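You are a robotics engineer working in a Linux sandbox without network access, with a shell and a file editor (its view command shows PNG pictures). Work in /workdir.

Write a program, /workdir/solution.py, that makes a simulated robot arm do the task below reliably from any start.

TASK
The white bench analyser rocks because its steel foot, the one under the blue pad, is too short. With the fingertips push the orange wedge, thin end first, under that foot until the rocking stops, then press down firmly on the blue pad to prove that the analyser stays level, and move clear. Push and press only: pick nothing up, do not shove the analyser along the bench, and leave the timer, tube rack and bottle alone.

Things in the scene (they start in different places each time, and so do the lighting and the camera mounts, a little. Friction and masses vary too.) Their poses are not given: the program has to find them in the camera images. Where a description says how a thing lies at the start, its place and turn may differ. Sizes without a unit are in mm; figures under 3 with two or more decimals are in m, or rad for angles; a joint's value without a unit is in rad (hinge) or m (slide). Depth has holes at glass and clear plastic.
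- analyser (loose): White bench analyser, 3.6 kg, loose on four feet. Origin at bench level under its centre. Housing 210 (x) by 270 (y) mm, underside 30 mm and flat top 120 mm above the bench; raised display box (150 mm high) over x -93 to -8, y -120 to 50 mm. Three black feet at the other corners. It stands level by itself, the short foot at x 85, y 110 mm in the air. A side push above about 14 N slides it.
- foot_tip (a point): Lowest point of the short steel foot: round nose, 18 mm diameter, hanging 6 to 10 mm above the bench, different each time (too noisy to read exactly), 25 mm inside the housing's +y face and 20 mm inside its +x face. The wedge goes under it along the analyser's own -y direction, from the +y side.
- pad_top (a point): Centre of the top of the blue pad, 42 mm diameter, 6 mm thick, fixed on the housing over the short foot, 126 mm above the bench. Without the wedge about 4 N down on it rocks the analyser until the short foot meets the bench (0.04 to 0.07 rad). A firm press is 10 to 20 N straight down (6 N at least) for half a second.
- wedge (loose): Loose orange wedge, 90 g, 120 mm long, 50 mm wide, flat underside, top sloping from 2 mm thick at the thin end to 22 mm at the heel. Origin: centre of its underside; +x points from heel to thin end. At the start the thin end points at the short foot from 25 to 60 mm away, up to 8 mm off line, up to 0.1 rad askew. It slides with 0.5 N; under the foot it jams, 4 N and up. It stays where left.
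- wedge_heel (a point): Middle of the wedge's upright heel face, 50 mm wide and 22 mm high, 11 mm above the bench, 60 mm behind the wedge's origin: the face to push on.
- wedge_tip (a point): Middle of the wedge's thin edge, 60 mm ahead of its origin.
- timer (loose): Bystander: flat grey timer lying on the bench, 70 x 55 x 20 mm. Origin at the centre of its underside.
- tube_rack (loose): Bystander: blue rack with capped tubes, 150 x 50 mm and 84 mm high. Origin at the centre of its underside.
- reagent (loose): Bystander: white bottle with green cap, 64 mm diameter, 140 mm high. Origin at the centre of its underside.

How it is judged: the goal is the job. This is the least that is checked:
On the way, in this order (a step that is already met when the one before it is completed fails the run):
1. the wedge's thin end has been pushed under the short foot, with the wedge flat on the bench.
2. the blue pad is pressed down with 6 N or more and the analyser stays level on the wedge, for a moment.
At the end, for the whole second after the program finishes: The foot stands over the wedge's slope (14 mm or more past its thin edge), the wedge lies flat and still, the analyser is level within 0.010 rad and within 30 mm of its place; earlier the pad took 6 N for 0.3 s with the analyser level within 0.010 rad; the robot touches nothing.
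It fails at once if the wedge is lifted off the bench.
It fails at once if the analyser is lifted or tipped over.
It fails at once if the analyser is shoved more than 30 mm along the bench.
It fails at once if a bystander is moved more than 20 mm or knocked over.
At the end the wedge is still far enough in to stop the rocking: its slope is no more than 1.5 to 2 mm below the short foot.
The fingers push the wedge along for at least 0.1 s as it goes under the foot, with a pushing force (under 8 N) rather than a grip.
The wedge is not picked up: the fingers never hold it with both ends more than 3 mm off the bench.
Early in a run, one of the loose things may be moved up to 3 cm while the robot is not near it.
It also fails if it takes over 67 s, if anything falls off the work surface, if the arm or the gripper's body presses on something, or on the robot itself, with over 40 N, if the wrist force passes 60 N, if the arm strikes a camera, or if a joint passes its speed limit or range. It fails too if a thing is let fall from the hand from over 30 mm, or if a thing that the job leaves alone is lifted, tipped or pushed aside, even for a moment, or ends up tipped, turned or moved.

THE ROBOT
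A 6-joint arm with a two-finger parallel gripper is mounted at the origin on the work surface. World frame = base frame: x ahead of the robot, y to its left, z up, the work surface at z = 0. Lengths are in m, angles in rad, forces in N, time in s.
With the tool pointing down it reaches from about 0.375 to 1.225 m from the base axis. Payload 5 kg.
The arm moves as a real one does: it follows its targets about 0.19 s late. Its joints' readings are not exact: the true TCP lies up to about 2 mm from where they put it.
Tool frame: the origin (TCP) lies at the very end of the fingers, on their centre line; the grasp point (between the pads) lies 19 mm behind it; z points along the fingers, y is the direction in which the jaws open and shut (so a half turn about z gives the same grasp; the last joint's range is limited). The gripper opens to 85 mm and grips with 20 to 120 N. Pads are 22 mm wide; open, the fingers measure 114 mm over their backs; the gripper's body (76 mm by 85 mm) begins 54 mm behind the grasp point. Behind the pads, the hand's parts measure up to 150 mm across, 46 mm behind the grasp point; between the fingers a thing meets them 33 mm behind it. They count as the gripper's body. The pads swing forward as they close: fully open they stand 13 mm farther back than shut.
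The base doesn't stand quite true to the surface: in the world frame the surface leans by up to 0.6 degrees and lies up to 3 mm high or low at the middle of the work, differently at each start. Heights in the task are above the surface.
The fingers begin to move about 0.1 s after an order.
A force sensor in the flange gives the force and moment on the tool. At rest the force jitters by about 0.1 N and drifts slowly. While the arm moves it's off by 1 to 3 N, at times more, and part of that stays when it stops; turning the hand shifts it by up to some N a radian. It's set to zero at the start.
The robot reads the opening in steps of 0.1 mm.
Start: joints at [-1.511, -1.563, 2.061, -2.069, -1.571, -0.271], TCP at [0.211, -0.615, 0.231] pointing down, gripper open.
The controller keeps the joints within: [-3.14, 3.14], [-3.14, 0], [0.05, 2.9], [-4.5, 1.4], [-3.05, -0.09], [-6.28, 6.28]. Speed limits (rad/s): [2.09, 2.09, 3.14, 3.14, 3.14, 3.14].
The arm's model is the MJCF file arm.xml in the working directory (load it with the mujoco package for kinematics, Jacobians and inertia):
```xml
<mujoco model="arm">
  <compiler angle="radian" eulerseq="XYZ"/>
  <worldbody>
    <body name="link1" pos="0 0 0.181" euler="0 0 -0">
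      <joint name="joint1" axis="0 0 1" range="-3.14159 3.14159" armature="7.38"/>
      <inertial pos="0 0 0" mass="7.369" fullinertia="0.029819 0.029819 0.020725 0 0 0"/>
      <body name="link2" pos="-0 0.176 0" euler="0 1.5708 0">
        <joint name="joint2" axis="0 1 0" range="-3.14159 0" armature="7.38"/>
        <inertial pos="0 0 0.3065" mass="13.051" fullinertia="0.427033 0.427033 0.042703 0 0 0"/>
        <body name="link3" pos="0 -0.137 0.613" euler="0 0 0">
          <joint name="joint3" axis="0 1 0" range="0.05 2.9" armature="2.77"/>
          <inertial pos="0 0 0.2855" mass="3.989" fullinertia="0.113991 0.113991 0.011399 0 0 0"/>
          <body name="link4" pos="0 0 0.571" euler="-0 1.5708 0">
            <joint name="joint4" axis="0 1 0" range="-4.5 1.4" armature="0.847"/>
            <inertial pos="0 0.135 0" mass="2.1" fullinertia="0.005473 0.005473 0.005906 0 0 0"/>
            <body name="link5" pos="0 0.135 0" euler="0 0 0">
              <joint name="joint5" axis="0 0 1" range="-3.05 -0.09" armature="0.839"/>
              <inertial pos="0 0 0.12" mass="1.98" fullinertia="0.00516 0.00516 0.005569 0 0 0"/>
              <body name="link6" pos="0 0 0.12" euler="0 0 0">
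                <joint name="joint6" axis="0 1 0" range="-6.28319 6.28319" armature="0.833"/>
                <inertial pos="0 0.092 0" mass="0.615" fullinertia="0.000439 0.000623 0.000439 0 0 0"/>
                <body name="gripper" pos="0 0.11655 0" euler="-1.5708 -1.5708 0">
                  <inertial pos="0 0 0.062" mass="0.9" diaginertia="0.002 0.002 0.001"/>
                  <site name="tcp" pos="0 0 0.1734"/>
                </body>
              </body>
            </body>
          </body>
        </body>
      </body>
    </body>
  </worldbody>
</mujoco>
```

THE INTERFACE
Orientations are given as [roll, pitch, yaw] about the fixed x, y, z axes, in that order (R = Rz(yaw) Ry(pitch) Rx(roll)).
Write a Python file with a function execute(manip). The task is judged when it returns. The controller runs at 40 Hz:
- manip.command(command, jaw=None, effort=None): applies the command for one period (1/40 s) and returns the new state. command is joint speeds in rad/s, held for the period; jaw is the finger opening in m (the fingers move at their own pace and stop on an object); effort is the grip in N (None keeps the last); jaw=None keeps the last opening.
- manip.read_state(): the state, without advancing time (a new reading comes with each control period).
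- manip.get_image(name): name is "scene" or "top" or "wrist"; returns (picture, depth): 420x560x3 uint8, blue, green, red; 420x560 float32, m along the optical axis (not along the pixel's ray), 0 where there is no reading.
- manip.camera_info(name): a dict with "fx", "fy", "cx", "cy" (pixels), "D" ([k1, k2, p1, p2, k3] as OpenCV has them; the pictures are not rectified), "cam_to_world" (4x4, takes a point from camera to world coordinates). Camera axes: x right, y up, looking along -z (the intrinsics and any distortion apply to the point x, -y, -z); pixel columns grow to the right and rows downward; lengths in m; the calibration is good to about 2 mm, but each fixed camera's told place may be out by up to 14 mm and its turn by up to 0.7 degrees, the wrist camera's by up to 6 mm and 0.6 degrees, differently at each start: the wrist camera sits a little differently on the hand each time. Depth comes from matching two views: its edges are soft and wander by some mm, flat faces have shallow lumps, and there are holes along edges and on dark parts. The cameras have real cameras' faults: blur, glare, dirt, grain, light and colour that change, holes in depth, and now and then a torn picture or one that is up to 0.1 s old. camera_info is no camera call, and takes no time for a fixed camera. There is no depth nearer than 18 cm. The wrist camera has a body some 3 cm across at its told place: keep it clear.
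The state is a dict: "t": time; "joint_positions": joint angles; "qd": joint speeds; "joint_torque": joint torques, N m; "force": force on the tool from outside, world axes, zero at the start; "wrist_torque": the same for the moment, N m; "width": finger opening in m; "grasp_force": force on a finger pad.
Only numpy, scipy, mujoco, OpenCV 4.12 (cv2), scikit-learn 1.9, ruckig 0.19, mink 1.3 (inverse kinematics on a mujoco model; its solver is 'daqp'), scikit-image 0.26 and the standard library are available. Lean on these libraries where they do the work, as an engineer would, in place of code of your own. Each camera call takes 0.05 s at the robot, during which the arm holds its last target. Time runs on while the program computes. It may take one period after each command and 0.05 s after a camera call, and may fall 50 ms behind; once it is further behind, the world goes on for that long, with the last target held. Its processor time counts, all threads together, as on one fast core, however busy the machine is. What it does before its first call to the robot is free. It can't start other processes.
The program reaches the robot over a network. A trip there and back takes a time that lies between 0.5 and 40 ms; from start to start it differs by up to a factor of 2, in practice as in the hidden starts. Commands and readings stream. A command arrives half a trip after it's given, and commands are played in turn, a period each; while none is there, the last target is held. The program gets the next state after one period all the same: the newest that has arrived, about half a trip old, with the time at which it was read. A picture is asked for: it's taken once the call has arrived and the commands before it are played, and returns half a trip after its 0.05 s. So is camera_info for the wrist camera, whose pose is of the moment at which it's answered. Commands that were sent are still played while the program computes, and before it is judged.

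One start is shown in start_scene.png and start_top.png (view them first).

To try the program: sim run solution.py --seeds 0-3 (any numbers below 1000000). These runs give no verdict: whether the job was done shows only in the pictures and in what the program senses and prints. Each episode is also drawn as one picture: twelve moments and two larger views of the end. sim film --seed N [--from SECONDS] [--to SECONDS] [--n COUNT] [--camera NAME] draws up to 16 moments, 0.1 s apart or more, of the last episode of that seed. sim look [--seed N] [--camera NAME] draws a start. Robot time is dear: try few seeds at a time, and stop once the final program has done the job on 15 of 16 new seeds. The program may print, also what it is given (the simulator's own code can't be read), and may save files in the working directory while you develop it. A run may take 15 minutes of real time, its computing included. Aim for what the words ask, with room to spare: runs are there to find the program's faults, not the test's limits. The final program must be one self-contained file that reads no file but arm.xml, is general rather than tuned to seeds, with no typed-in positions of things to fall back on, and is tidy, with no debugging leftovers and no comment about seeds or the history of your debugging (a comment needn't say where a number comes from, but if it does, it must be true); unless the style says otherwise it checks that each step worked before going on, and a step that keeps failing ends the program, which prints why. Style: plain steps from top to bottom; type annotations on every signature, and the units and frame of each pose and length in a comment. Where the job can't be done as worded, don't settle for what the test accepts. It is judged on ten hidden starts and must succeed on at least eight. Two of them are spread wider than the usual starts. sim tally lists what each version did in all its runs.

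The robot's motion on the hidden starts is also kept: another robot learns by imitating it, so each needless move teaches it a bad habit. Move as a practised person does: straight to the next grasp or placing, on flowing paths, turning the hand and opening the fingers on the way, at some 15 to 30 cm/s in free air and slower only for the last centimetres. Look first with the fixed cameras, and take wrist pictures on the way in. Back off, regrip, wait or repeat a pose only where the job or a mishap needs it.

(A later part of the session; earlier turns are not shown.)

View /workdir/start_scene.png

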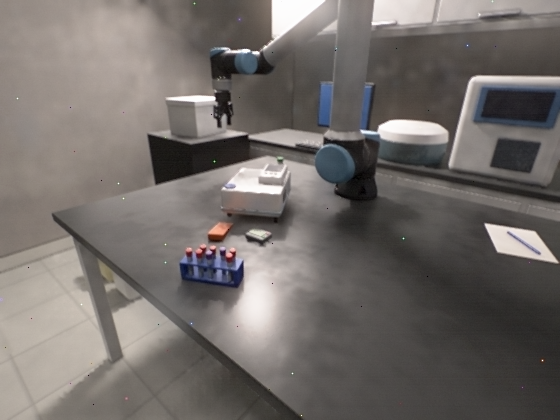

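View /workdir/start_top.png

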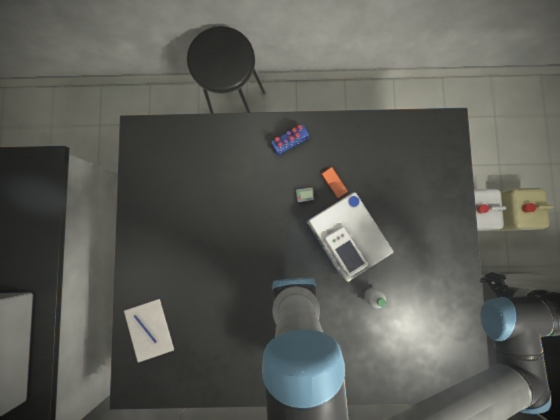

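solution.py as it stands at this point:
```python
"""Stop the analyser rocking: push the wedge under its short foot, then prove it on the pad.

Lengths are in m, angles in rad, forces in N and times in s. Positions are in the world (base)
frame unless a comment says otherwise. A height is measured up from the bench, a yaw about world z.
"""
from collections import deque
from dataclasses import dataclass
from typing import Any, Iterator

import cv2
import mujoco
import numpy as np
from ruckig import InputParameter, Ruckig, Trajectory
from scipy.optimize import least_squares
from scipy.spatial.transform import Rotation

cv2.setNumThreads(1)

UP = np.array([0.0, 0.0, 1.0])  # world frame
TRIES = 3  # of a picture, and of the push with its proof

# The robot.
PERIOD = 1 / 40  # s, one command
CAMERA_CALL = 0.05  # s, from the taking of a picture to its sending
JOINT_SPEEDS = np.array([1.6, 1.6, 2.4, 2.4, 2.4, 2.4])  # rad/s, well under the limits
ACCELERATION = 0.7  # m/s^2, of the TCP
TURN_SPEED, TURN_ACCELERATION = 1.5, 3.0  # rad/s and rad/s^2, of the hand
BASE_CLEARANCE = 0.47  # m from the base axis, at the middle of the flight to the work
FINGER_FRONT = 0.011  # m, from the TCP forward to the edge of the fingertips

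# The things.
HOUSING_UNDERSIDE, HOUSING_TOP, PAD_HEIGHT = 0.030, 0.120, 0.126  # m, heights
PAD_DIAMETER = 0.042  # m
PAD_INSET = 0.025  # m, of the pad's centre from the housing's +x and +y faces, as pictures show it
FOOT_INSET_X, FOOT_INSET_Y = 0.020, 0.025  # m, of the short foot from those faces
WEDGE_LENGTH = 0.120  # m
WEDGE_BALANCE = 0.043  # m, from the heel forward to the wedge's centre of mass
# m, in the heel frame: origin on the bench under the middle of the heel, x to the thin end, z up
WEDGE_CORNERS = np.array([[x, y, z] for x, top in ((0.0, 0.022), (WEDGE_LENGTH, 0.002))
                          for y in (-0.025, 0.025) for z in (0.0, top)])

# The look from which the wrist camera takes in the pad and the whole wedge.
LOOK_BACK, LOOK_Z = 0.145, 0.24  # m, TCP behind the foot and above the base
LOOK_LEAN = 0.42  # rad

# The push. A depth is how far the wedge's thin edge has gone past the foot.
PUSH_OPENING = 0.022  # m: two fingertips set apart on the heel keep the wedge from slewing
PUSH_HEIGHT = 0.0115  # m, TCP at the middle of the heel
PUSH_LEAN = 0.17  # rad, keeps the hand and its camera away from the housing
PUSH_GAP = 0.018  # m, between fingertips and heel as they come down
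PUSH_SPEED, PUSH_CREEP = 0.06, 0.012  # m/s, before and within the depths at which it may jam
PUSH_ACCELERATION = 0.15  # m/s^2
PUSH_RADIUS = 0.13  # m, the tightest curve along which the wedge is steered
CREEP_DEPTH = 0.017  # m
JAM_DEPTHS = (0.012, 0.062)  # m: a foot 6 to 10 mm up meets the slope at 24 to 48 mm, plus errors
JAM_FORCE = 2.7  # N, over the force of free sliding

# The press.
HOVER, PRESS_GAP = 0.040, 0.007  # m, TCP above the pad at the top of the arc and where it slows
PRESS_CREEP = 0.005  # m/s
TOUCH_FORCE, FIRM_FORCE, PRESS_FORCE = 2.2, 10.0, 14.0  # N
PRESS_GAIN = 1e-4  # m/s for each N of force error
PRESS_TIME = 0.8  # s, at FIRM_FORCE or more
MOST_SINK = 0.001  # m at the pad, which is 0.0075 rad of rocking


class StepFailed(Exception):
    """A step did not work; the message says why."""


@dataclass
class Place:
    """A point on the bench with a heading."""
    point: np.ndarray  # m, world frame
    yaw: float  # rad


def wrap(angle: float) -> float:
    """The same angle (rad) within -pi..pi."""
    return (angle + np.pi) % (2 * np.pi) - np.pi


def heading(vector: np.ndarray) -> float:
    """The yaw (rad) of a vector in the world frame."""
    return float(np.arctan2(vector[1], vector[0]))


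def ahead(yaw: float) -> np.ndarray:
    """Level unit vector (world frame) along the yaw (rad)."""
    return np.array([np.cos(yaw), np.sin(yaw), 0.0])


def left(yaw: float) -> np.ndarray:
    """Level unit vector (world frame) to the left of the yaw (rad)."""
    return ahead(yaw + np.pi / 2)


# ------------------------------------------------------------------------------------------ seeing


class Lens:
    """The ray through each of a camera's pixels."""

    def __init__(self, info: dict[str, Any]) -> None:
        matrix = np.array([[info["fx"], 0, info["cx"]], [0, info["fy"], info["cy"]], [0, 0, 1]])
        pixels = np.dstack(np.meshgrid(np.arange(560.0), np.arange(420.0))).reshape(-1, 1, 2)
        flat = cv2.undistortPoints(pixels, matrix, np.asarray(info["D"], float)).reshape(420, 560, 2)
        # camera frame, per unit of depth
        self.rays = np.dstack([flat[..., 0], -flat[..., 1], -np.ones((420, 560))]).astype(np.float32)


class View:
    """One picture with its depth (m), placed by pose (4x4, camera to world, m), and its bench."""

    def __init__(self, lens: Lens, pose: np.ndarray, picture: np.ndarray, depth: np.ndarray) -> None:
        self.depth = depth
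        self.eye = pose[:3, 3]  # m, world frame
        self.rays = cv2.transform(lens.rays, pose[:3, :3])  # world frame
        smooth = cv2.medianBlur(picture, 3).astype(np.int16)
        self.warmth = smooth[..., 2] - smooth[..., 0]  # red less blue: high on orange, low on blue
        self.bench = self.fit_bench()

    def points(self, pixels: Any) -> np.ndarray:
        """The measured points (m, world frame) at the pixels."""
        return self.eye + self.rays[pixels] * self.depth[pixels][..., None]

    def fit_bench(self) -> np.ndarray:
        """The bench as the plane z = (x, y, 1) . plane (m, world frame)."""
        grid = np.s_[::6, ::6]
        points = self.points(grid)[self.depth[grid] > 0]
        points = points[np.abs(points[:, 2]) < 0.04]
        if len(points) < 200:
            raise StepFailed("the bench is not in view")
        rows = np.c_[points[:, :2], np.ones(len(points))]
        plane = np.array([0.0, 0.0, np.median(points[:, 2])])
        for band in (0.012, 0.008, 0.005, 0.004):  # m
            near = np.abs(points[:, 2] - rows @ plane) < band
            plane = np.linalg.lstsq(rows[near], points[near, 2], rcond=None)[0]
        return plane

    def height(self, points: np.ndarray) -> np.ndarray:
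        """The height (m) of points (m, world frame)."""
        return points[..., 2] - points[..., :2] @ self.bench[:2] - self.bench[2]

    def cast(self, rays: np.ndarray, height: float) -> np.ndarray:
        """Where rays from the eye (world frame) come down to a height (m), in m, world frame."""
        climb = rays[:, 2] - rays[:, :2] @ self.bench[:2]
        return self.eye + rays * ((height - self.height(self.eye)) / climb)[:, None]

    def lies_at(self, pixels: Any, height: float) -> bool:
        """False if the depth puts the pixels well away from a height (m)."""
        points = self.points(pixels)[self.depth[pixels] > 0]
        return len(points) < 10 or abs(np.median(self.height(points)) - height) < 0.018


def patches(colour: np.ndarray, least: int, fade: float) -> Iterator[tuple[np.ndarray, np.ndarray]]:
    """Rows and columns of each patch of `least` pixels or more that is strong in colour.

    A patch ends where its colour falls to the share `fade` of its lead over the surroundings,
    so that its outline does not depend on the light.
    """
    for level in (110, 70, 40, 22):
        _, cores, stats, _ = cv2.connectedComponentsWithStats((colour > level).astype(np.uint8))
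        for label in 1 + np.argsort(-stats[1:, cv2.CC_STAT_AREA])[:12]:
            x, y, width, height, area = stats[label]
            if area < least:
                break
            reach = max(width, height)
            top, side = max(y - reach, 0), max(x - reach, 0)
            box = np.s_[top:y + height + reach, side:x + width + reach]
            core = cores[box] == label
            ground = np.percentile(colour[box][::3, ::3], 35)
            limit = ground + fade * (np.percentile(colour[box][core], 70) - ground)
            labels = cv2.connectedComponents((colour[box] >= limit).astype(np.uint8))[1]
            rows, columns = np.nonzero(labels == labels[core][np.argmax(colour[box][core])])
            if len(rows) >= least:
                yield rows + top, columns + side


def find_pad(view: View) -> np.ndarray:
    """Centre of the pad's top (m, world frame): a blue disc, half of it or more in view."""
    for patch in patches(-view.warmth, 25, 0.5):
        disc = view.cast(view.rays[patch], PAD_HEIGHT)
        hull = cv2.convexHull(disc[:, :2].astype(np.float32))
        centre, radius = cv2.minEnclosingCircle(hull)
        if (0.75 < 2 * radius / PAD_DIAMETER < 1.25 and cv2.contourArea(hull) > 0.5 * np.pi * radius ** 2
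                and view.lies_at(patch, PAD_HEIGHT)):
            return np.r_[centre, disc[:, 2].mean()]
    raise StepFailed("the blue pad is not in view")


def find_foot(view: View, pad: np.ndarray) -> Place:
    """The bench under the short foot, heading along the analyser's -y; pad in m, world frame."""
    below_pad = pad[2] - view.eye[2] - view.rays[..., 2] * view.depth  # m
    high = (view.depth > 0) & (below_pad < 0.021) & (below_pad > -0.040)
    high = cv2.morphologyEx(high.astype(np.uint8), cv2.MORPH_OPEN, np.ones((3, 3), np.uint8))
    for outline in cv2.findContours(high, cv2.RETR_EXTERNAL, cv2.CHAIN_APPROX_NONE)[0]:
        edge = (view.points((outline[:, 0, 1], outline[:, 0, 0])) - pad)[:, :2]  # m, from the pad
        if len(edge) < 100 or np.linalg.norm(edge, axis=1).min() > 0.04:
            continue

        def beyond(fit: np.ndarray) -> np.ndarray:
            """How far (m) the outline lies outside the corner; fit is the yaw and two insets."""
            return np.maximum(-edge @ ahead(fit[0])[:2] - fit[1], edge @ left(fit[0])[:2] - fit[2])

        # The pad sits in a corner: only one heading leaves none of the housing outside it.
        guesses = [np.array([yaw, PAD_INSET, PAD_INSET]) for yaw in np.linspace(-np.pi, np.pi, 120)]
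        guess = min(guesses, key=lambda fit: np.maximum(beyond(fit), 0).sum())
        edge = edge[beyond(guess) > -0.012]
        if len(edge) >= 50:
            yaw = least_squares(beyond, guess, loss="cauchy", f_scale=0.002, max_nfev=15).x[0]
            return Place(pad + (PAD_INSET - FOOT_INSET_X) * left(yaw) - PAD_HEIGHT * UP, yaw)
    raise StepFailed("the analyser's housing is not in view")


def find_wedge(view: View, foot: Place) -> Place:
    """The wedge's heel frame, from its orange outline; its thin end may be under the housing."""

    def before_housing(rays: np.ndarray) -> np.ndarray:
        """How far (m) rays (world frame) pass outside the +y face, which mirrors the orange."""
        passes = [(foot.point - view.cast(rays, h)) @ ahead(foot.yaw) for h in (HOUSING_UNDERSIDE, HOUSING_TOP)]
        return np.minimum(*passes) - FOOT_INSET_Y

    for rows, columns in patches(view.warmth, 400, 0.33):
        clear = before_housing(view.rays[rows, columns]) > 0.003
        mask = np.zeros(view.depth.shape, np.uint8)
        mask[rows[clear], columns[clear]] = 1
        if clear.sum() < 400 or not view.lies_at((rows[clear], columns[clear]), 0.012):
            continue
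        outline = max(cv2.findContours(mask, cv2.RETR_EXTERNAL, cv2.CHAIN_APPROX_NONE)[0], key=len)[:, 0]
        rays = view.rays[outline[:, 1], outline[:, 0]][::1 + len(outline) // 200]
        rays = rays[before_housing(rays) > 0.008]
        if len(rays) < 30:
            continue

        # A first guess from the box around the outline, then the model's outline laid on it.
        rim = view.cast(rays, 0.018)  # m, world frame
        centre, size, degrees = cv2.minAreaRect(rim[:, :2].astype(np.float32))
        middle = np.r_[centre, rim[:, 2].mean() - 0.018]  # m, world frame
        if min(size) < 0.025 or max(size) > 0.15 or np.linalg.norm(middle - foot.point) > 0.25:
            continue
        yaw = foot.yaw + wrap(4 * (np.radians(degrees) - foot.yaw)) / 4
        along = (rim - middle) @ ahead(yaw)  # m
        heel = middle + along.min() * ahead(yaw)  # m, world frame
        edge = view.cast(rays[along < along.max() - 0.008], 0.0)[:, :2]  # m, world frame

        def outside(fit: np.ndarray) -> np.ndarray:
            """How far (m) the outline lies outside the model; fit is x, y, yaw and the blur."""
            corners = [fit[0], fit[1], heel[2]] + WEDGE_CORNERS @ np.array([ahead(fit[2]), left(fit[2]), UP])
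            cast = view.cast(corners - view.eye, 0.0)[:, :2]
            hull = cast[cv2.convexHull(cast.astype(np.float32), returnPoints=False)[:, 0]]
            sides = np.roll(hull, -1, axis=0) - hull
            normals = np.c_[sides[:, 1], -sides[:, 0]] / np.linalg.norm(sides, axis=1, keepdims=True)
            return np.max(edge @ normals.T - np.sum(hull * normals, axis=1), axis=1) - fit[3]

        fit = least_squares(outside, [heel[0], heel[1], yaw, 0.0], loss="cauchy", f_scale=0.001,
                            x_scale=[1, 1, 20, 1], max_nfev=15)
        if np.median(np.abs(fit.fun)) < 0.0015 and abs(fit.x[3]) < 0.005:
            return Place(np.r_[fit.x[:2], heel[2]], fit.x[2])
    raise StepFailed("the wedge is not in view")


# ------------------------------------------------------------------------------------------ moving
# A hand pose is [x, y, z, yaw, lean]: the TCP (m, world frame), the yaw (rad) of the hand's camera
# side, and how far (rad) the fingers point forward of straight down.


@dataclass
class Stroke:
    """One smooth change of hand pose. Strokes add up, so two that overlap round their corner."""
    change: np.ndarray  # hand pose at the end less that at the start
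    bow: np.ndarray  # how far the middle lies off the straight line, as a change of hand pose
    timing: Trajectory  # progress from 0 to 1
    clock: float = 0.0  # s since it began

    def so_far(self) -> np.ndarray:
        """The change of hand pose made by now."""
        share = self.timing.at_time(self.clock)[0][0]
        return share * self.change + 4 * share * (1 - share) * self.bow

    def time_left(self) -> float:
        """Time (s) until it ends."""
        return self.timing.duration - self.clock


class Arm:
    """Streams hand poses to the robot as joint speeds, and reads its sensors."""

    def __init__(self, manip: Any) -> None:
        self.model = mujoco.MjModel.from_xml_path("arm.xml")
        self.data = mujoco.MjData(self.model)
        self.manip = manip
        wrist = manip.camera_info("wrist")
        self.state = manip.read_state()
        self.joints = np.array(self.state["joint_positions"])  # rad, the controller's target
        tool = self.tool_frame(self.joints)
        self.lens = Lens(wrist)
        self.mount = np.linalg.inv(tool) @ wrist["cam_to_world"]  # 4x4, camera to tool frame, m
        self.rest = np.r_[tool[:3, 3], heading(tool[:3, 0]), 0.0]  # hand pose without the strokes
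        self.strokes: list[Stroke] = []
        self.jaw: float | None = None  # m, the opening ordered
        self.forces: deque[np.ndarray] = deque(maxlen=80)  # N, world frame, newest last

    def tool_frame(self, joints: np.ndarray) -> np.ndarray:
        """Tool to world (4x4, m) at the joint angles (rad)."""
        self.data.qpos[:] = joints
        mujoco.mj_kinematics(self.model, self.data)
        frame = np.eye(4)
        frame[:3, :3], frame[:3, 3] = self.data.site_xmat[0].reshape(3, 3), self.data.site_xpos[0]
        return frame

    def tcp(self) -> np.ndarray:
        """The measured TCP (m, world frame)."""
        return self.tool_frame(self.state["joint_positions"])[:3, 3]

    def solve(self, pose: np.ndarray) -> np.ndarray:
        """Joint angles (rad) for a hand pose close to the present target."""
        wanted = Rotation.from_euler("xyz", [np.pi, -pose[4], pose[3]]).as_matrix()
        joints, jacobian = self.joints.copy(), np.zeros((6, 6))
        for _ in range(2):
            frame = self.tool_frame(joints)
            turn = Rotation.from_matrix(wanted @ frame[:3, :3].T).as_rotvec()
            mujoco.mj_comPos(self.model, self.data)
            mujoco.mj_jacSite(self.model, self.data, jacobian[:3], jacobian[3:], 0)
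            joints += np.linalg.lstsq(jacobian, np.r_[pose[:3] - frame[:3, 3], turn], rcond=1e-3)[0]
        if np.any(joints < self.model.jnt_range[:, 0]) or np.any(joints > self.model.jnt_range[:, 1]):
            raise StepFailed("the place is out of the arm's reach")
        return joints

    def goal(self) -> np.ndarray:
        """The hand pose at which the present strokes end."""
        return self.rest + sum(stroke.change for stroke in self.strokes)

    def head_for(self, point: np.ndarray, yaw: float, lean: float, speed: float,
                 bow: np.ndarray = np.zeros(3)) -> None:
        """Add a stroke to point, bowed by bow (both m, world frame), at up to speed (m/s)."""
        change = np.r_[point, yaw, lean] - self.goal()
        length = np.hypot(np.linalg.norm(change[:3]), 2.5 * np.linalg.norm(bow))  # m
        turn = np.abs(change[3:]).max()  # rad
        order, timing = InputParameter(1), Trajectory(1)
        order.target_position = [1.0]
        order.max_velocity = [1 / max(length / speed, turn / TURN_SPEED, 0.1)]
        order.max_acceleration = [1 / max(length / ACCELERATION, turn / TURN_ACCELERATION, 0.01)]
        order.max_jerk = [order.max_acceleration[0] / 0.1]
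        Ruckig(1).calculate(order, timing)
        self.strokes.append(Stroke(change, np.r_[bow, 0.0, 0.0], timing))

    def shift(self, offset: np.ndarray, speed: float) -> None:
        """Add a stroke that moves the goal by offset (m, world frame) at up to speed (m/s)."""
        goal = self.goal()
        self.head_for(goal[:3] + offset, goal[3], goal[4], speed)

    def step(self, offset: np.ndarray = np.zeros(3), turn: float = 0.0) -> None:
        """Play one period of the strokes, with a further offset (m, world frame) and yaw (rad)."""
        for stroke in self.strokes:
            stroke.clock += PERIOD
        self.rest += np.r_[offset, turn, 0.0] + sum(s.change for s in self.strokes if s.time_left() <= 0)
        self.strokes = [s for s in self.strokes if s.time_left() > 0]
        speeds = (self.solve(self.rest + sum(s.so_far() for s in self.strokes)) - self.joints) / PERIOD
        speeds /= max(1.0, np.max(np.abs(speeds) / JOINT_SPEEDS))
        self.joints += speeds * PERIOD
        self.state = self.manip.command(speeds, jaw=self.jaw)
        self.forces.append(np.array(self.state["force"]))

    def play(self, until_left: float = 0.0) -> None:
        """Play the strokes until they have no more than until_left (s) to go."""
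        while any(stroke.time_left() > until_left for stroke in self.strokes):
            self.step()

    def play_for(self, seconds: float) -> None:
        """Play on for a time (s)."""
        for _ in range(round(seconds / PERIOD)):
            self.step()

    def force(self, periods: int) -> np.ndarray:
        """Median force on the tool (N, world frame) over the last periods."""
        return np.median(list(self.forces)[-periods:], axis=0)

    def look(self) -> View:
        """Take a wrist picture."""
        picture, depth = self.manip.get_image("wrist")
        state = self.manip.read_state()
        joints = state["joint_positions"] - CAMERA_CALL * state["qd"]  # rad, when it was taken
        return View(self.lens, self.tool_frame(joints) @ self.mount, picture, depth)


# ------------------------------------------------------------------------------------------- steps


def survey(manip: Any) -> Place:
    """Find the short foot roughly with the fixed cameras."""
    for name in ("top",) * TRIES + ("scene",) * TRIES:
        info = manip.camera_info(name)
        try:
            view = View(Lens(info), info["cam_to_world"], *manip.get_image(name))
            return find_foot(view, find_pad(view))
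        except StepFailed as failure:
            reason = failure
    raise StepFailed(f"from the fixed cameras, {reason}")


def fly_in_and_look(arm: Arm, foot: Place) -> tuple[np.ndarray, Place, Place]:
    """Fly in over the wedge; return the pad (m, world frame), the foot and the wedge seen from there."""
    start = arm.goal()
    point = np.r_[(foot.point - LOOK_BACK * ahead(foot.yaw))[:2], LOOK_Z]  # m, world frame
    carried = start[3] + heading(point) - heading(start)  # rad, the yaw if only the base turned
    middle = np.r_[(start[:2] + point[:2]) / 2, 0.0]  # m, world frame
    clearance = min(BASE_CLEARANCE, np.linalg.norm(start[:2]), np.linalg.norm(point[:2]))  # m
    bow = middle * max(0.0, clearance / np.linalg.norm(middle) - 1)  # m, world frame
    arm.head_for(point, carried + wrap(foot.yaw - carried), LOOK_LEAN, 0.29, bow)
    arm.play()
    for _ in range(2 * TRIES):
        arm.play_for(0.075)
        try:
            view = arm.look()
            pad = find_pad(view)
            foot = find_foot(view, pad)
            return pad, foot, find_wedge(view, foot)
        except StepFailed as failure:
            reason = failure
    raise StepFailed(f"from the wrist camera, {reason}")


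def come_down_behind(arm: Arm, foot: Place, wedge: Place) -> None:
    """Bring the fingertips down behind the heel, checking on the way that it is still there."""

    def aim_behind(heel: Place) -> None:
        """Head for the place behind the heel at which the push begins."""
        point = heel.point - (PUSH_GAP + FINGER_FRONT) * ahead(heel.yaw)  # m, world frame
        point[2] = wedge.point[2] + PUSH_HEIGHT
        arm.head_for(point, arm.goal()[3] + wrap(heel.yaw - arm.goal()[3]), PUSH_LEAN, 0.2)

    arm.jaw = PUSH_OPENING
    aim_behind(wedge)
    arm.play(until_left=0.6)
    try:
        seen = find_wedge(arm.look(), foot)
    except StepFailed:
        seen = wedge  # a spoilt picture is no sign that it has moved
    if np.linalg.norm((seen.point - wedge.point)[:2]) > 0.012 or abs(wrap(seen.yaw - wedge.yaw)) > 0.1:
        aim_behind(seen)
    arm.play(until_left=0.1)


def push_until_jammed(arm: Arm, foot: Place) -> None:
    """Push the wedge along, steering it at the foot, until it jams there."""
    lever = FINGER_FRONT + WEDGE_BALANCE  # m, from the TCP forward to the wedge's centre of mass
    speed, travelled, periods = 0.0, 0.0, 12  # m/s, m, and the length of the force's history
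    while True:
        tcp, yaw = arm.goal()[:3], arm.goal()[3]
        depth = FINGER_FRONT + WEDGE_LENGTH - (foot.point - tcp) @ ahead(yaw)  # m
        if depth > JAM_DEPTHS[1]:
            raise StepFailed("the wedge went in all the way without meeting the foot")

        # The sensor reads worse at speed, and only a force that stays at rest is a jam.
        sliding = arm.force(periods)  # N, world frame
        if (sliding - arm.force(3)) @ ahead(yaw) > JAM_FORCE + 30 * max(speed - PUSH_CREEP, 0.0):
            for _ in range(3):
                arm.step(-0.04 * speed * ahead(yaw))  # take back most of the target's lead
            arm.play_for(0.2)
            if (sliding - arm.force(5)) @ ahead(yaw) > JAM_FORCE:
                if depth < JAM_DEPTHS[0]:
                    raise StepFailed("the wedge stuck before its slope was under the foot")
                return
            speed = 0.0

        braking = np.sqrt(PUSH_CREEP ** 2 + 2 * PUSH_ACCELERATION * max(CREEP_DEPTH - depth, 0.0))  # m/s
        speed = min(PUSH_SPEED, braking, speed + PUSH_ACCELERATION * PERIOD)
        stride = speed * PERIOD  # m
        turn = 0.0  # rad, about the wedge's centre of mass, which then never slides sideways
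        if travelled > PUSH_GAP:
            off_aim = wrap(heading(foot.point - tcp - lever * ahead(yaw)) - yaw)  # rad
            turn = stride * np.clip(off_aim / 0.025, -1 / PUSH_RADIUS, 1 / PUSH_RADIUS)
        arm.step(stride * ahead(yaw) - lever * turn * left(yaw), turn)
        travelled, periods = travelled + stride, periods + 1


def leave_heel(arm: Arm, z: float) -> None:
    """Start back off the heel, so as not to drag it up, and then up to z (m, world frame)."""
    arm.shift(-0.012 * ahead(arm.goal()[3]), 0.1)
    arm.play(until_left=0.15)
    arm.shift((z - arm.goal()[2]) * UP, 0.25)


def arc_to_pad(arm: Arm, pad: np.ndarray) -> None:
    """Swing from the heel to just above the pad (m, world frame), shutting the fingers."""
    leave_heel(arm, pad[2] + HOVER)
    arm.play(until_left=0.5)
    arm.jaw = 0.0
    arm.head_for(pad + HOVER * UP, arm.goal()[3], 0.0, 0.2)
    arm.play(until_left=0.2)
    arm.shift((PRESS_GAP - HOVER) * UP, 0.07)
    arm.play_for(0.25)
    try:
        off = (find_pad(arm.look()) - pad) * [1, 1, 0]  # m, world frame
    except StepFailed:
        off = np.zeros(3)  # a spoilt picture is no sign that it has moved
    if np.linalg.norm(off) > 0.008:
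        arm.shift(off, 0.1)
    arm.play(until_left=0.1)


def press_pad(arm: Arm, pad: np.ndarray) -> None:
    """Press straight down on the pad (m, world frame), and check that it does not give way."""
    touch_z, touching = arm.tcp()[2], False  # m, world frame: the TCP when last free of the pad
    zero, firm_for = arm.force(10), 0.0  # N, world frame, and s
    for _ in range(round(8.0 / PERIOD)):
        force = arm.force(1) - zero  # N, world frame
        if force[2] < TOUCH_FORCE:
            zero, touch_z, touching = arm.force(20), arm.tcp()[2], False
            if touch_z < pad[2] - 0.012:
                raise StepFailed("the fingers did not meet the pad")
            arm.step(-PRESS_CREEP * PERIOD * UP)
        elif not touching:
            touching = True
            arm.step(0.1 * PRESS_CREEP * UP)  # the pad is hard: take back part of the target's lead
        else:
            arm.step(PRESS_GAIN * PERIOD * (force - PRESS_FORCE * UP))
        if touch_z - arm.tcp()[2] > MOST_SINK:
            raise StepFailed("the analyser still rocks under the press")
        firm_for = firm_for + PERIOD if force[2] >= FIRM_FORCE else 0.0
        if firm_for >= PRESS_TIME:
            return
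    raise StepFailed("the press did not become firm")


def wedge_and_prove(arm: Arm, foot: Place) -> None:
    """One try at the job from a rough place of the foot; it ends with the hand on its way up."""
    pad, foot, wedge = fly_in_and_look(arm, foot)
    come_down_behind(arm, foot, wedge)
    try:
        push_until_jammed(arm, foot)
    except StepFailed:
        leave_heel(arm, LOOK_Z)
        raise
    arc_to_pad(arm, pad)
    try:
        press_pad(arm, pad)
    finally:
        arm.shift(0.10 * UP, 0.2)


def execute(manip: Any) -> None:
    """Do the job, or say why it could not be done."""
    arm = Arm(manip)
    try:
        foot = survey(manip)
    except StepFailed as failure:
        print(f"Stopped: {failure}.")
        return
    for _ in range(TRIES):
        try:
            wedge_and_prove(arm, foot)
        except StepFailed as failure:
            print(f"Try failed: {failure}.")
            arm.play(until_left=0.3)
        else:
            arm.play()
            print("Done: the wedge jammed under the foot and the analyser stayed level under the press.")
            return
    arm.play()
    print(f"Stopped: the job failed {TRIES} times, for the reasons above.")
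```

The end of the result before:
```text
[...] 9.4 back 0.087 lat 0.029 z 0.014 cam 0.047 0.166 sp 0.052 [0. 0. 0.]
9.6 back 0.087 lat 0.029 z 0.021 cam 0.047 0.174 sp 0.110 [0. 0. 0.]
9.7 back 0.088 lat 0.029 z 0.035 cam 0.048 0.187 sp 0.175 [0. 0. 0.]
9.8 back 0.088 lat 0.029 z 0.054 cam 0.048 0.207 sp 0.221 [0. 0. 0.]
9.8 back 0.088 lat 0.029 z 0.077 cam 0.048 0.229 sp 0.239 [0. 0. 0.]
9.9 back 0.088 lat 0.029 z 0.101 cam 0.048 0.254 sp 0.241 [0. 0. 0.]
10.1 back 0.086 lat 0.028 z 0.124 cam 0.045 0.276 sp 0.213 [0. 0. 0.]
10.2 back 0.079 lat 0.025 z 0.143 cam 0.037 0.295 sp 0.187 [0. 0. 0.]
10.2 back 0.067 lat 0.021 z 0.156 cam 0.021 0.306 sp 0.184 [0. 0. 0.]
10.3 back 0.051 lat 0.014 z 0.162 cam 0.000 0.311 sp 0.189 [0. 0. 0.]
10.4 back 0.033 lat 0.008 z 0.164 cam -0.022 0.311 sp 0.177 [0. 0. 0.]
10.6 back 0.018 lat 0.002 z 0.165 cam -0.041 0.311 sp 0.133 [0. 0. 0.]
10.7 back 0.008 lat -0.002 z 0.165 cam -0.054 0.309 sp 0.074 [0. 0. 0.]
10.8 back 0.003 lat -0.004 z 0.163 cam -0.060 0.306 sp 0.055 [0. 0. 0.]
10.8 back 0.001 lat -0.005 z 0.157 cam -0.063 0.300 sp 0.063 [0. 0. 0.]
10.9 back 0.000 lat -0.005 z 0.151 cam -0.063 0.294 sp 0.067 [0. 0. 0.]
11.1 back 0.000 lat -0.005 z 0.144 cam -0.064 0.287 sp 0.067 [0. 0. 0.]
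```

```bash
cd /workdir; python3 - <<'E'
s=open('solution.py').read()
def R(a,b):
    global s
    assert s.count(a)==1,a
    s=s.replace(a,b)
R('''    touch_z, touching = arm.tcp()[2], False  # m, world frame: the TCP when last free of the pad
    zero, firm_for = arm.force(10), 0.0  # N, world frame, and s
''','''    touch_z = arm.tcp()[2]  # m, world frame: the TCP when last free of the pad
    zero = arm.force(10)  # N, world frame
    touching_for, firm_for = 0.0, 0.0  # s
''')
R('''        if force[2] < TOUCH_FORCE:
            zero, touch_z, touching = arm.force(20), arm.tcp()[2], False
''','''        touching_for = touching_for + PERIOD if force[2] >= TOUCH_FORCE else 0.0
        firm_for = firm_for + PERIOD if force[2] >= FIRM_FORCE else 0.0
        if touching_for == 0:
            zero, touch_z = arm.force(20), arm.tcp()[2]
''')
R('''        elif not touching:
            touching = True
''','''        elif touching_for == PERIOD:
''')
R('''        if touch_z - arm.tcp()[2] > MOST_SINK:''','''        if touching_for > 0.3 and touch_z - arm.tcp()[2] > MOST_SINK:''')
R('''        firm_for = firm_for + PERIOD if force[2] >= FIRM_FORCE else 0.0
        if firm_for >= ''','''        if firm_for >= ''')
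R("until_left=0.6","until_left=0.5")
R('''PUSH_LEAN = 0.17  # rad, keeps the hand and its camera away from the housing''','''PUSH_LEANS = (0.05, 0.17)  # rad, least and usual: keeps the hand's camera off the housing''')
R('''FINGER_FRONT =''','''NEAREST_WRIST = 0.375  # m from the base axis, with the hand down at the bench
HAND_LENGTH = 0.29  # m, from the wrist's centre to the TCP
FINGER_FRONT =''')
R('''        arm.head_for(point, arm.goal()[3] + wrap(heel.yaw - arm.goal()[3]), PUSH_LEAN, 0.2)''',
'''        # Leaning draws the wrist back, so lean less where that would fold the arm up.
        outward = max(np.cos(heel.yaw - heading(point)), 0.01)
        lean = np.clip((np.linalg.norm(point[:2]) - NEAREST_WRIST) / (HAND_LENGTH * outward), *PUSH_LEANS)
        arm.head_for(point, arm.goal()[3] + wrap(heel.yaw - arm.goal()[3]), lean, 0.2)''')
open('solution.py','w').write(s)
E
python3 dev/mock.py > dev/o.txt; grep -c FAIL dev/o.txt; grep -A1 FAIL dev/o.txt; grep -E 'r 0.3' dev/o.txt; tail -45 dev/o.txt | head -32
cat > dev/go.sh <<'E'
cat solution.py dev/log.py $2 > dev/run.py; sim run dev/run.py --seeds $1 | grep -v -e drawn -e printed:
E
sh dev/go.sh 0-3; python3 dev/pl.py 4
```

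View /workdir/dev/p.png

View /workdir/dev/w.png

```text
1
FAIL the place is out of the arm's reach
0.42 0.0 0.00 r 0.26 T 2.2 [1.6   1.266 0.511 2.4   0.283 2.325] q3 2.59 q5 -1.57 -1.23 rmin 0.28
0.42 0.0 -0.79 r 0.32 T 14.8 [1.569 0.721 0.488 1.    0.52  1.3  ] q3 2.85 q5 -1.88 -1.51 rmin 0.30
0.42 0.0 0.79 r 0.32 T 14.1 [0.669 0.713 0.497 1.075 0.299 1.128] q3 2.84 q5 -1.57 -1.21 rmin 0.31
0.45 0.25 0.00 r 0.38 T 15.4 [1.425 0.614 0.359 0.844 0.382 0.956] q3 2.78 q5 -1.71 -1.44 rmin 0.33
0.45 0.25 0.79 r 0.36 T 15.0 [1.041 0.774 0.449 0.865 0.318 0.646] q3 2.83 q5 -1.57 -1.17 rmin 0.33
0.45 -0.3 -0.79 r 0.38 T 13.8 [0.493 0.681 0.503 0.821 0.109 0.232] q3 2.80 q5 -1.57 -1.46 rmin 0.35
9.9 back 0.088 lat 0.029 z 0.101 cam 0.048 0.254 sp 0.241 [0. 0. 0.]
10.1 back 0.086 lat 0.028 z 0.124 cam 0.045 0.276 sp 0.213 [0. 0. 0.]
10.2 back 0.079 lat 0.025 z 0.143 cam 0.037 0.295 sp 0.187 [0. 0. 0.]
10.2 back 0.067 lat 0.021 z 0.156 cam 0.021 0.306 sp 0.184 [0. 0. 0.]
10.3 back 0.051 lat 0.014 z 0.162 cam 0.000 0.311 sp 0.189 [0. 0. 0.]
10.4 back 0.033 lat 0.008 z 0.164 cam -0.022 0.311 sp 0.177 [0. 0. 0.]
10.6 back 0.018 lat 0.002 z 0.165 cam -0.041 0.311 sp 0.133 [0. 0. 0.]
10.7 back 0.008 lat -0.002 z 0.165 cam -0.054 0.309 sp 0.074 [0. 0. 0.]
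10.8 back 0.003 lat -0.004 z 0.163 cam -0.060 0.306 sp 0.055 [0. 0. 0.]
10.8 back 0.001 lat -0.005 z 0.157 cam -0.063 0.300 sp 0.063 [0. 0. 0.]
10.9 back 0.000 lat -0.005 z 0.151 cam -0.063 0.294 sp 0.067 [0. 0. 0.]
11.1 back 0.000 lat -0.005 z 0.144 cam -0.064 0.287 sp 0.067 [0. 0. 0.]
11.2 back 0.000 lat -0.005 z 0.138 cam -0.064 0.281 sp 0.045 [0. 0. 0.]
11.2 back 0.000 lat -0.005 z 0.135 cam -0.064 0.277 sp 0.020 [0. 0. 0.]
11.3 back 0.000 lat -0.005 z 0.133 cam -0.064 0.276 sp 0.011 [0. 0. 0.]
11.4 back 0.000 lat -0.005 z 0.132 cam -0.064 0.275 sp 0.007 [0. 0. 0.]
11.6 back 0.000 lat -0.005 z 0.131 cam -0.064 0.274 sp 0.006 [0. 0. 0.]
11.7 back 0.000 lat -0.005 z 0.131 cam -0.064 0.274 sp 0.005 [0. 0. 0.]
11.8 back 0.000 lat -0.005 z 0.130 cam -0.064 0.273 sp 0.005 [0. 0. 0.]
11.8 back 0.000 lat -0.005 z 0.130 cam -0.064 0.273 sp 0.005 [0. 0. 0.]
11.9 back 0.000 lat -0.005 z 0.129 cam -0.064 0.272 sp 0.005 [0. 0. 0.]
12.1 back 0.000 lat -0.005 z 0.129 cam -0.064 0.272 sp 0.005 [0. 0. 0.]
12.2 back 0.000 lat -0.005 z 0.128 cam -0.064 0.271 sp 0.005 [0. 0. 0.]
12.2 back 0.000 lat -0.005 z 0.128 cam -0.064 0.271 sp 0.005 [0. 0. 0.]
12.3 back 0.000 lat -0.005 z 0.127 cam -0.064 0.270 sp 0.005 [0. 0. 0.]
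12.4 back 0.000 lat -0.005 z 0.127 cam -0.064 0.270 sp 0.005 [0. 0. 0.]
12.6 back 0.000 lat -0.005 z 0.126 cam -0.064 0.269 sp 0.005 [0. 0. 0.]
12.7 back 0.000 lat -0.005 z 0.126 cam -0.064 0.269 sp 0.005 [0.    0.    4.002]
12.8 back 0.000 lat -0.005 z 0.125 cam -0.064 0.268 sp 0.000 [ 0.     0.    11.977]
12.8 back 0.000 lat -0.005 z 0.125 cam -0.064 0.268 sp 0.000 [ 0.     0.    11.805]
12.9 back 0.000 lat -0.005 z 0.125 cam -0.064 0.268 sp 0.000 [ 0.     0.    12.047]
13.1 back 0.000 lat -0.005 z 0.125 cam -0.064 0.268 sp 0.000 [ 0.     0.    12.431]
seed 0: ran (16.91 s, 0.05 s of it while the program computed)
  peaks (forces smoothed over 0.04 s; joint_speed as a share of its limit): {'wrist_N': 11.85, 'joint_speed': 0.38}
      pad [0.5141 0.0369 0.1378]
      pad [0.5049 0.041  0.1291]
      wedge [0.5038 0.212  0.0042] yaw -1.49 along 0.0506 lat -0.0074 aim -0.0100 dyaw 0.015
      wedge [0.503  0.2113 0.0044] yaw -1.49 along 0.0499 lat -0.0066 aim -0.0082 dyaw 0.009
      push t 9.9 depth 0.0469 lat -0.0002 dyaw -0.085 Fpeak 4.6 Fend 3.0 noise max 1.7
      pad [0.5036 0.0373 0.1318]
      press t 14.7 dz 0.0005 sink 0.0003 peak 11.6 latpeak 5.4 end [-3.4145  1.4248 11.3993]
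    Done: the wedge jammed under the foot and the analyser stayed level under the press.
    dev/logs/1799214464672490417.pkl
seed 1: ran (15.45 s, 0.06 s of it while the program computed)
  peaks (forces smoothed over 0.04 s; joint_speed as a share of its limit): {'wrist_N': 12.24, 'joint_speed': 0.38}
      pad [0.5542 0.0146 0.1166]
      pad [ 0.5654 -0.0095  0.1261]
      wedge [ 0.7123 -0.1108 -0.0003] yaw 2.56 along 0.0584 lat 0.0019 aim -0.0025 dyaw 0.025
      wedge [ 0.7116 -0.113  -0.0019] yaw 2.56 along 0.0591 lat -0.0003 aim -0.0031 dyaw 0.016
      push t 8.6 depth 0.0335 lat -0.0001 dyaw 0.002 Fpeak 4.7 Fend 3.4 noise max 0.8
      pad [ 0.5635 -0.0088  0.1279]
      press t 13.2 dz 0.0004 sink 0.0004 peak 11.3 latpeak 6.5 end [-3.9249  0.2024 10.6173]
    Done: the wedge jammed under the foot and the analyser stayed level under the press.
    dev/logs/1799214464697665095.pkl
seed 2: stopped at 4.18 s: the force at the wrist passed 60 N (4.18 s, 0.06 s of it while the program computed)
  peaks (forces smoothed over 0.04 s; joint_speed as a share of its limit): {'wrist_N': 61.48, 'joint_speed': 0.33}
      pad [ 0.5173 -0.0513  0.1316]
      pad [ 0.5058 -0.059   0.1243]
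      wedge [ 0.3951 -0.1687 -0.0027] yaw 0.86 along 0.0353 lat -0.0079 aim -0.0020 dyaw -0.038
      wedge [ 0.4236 -0.1383 -0.0023] yaw 0.86 along -0.0064 lat -0.0060 aim -0.0026 dyaw -0.030
      push t 4.2 depth -0.0235 lat -0.0003 dyaw -0.030 Fpeak 3.1 Fend -0.0 noise max 0.0
    dev/logs/1799214464702408588.pkl
seed 3: ran (14.79 s, 0.05 s of it while the program computed)
  peaks (forces smoothed over 0.04 s; joint_speed as a share of its limit): {'wrist_N': 13.46, 'joint_speed': 0.42}
      pad [ 0.4473 -0.0971  0.1306]
      pad [ 0.4485 -0.0914  0.1257]
      wedge [ 0.5415 -0.2295  0.0003] yaw 2.18 along 0.0465 lat 0.0027 aim -0.0048 dyaw 0.045
      wedge [ 0.5413 -0.229   0.0001] yaw 2.18 along 0.0459 lat 0.0029 aim -0.0040 dyaw 0.041
      push t 7.4 depth 0.0254 lat -0.0003 dyaw -0.002 Fpeak 4.8 Fend 3.4 noise max 0.8
      pad [ 0.4464 -0.0886  0.1264]
      press t 12.6 dz -0.0022 sink 0.0004 peak 11.8 latpeak 7.1 end [-3.501   1.5196 10.6075]
    Done: the wedge jammed under the foot and the analyser stayed level under the press.
    dev/logs/1799214464782985466.pkl
4 run
```

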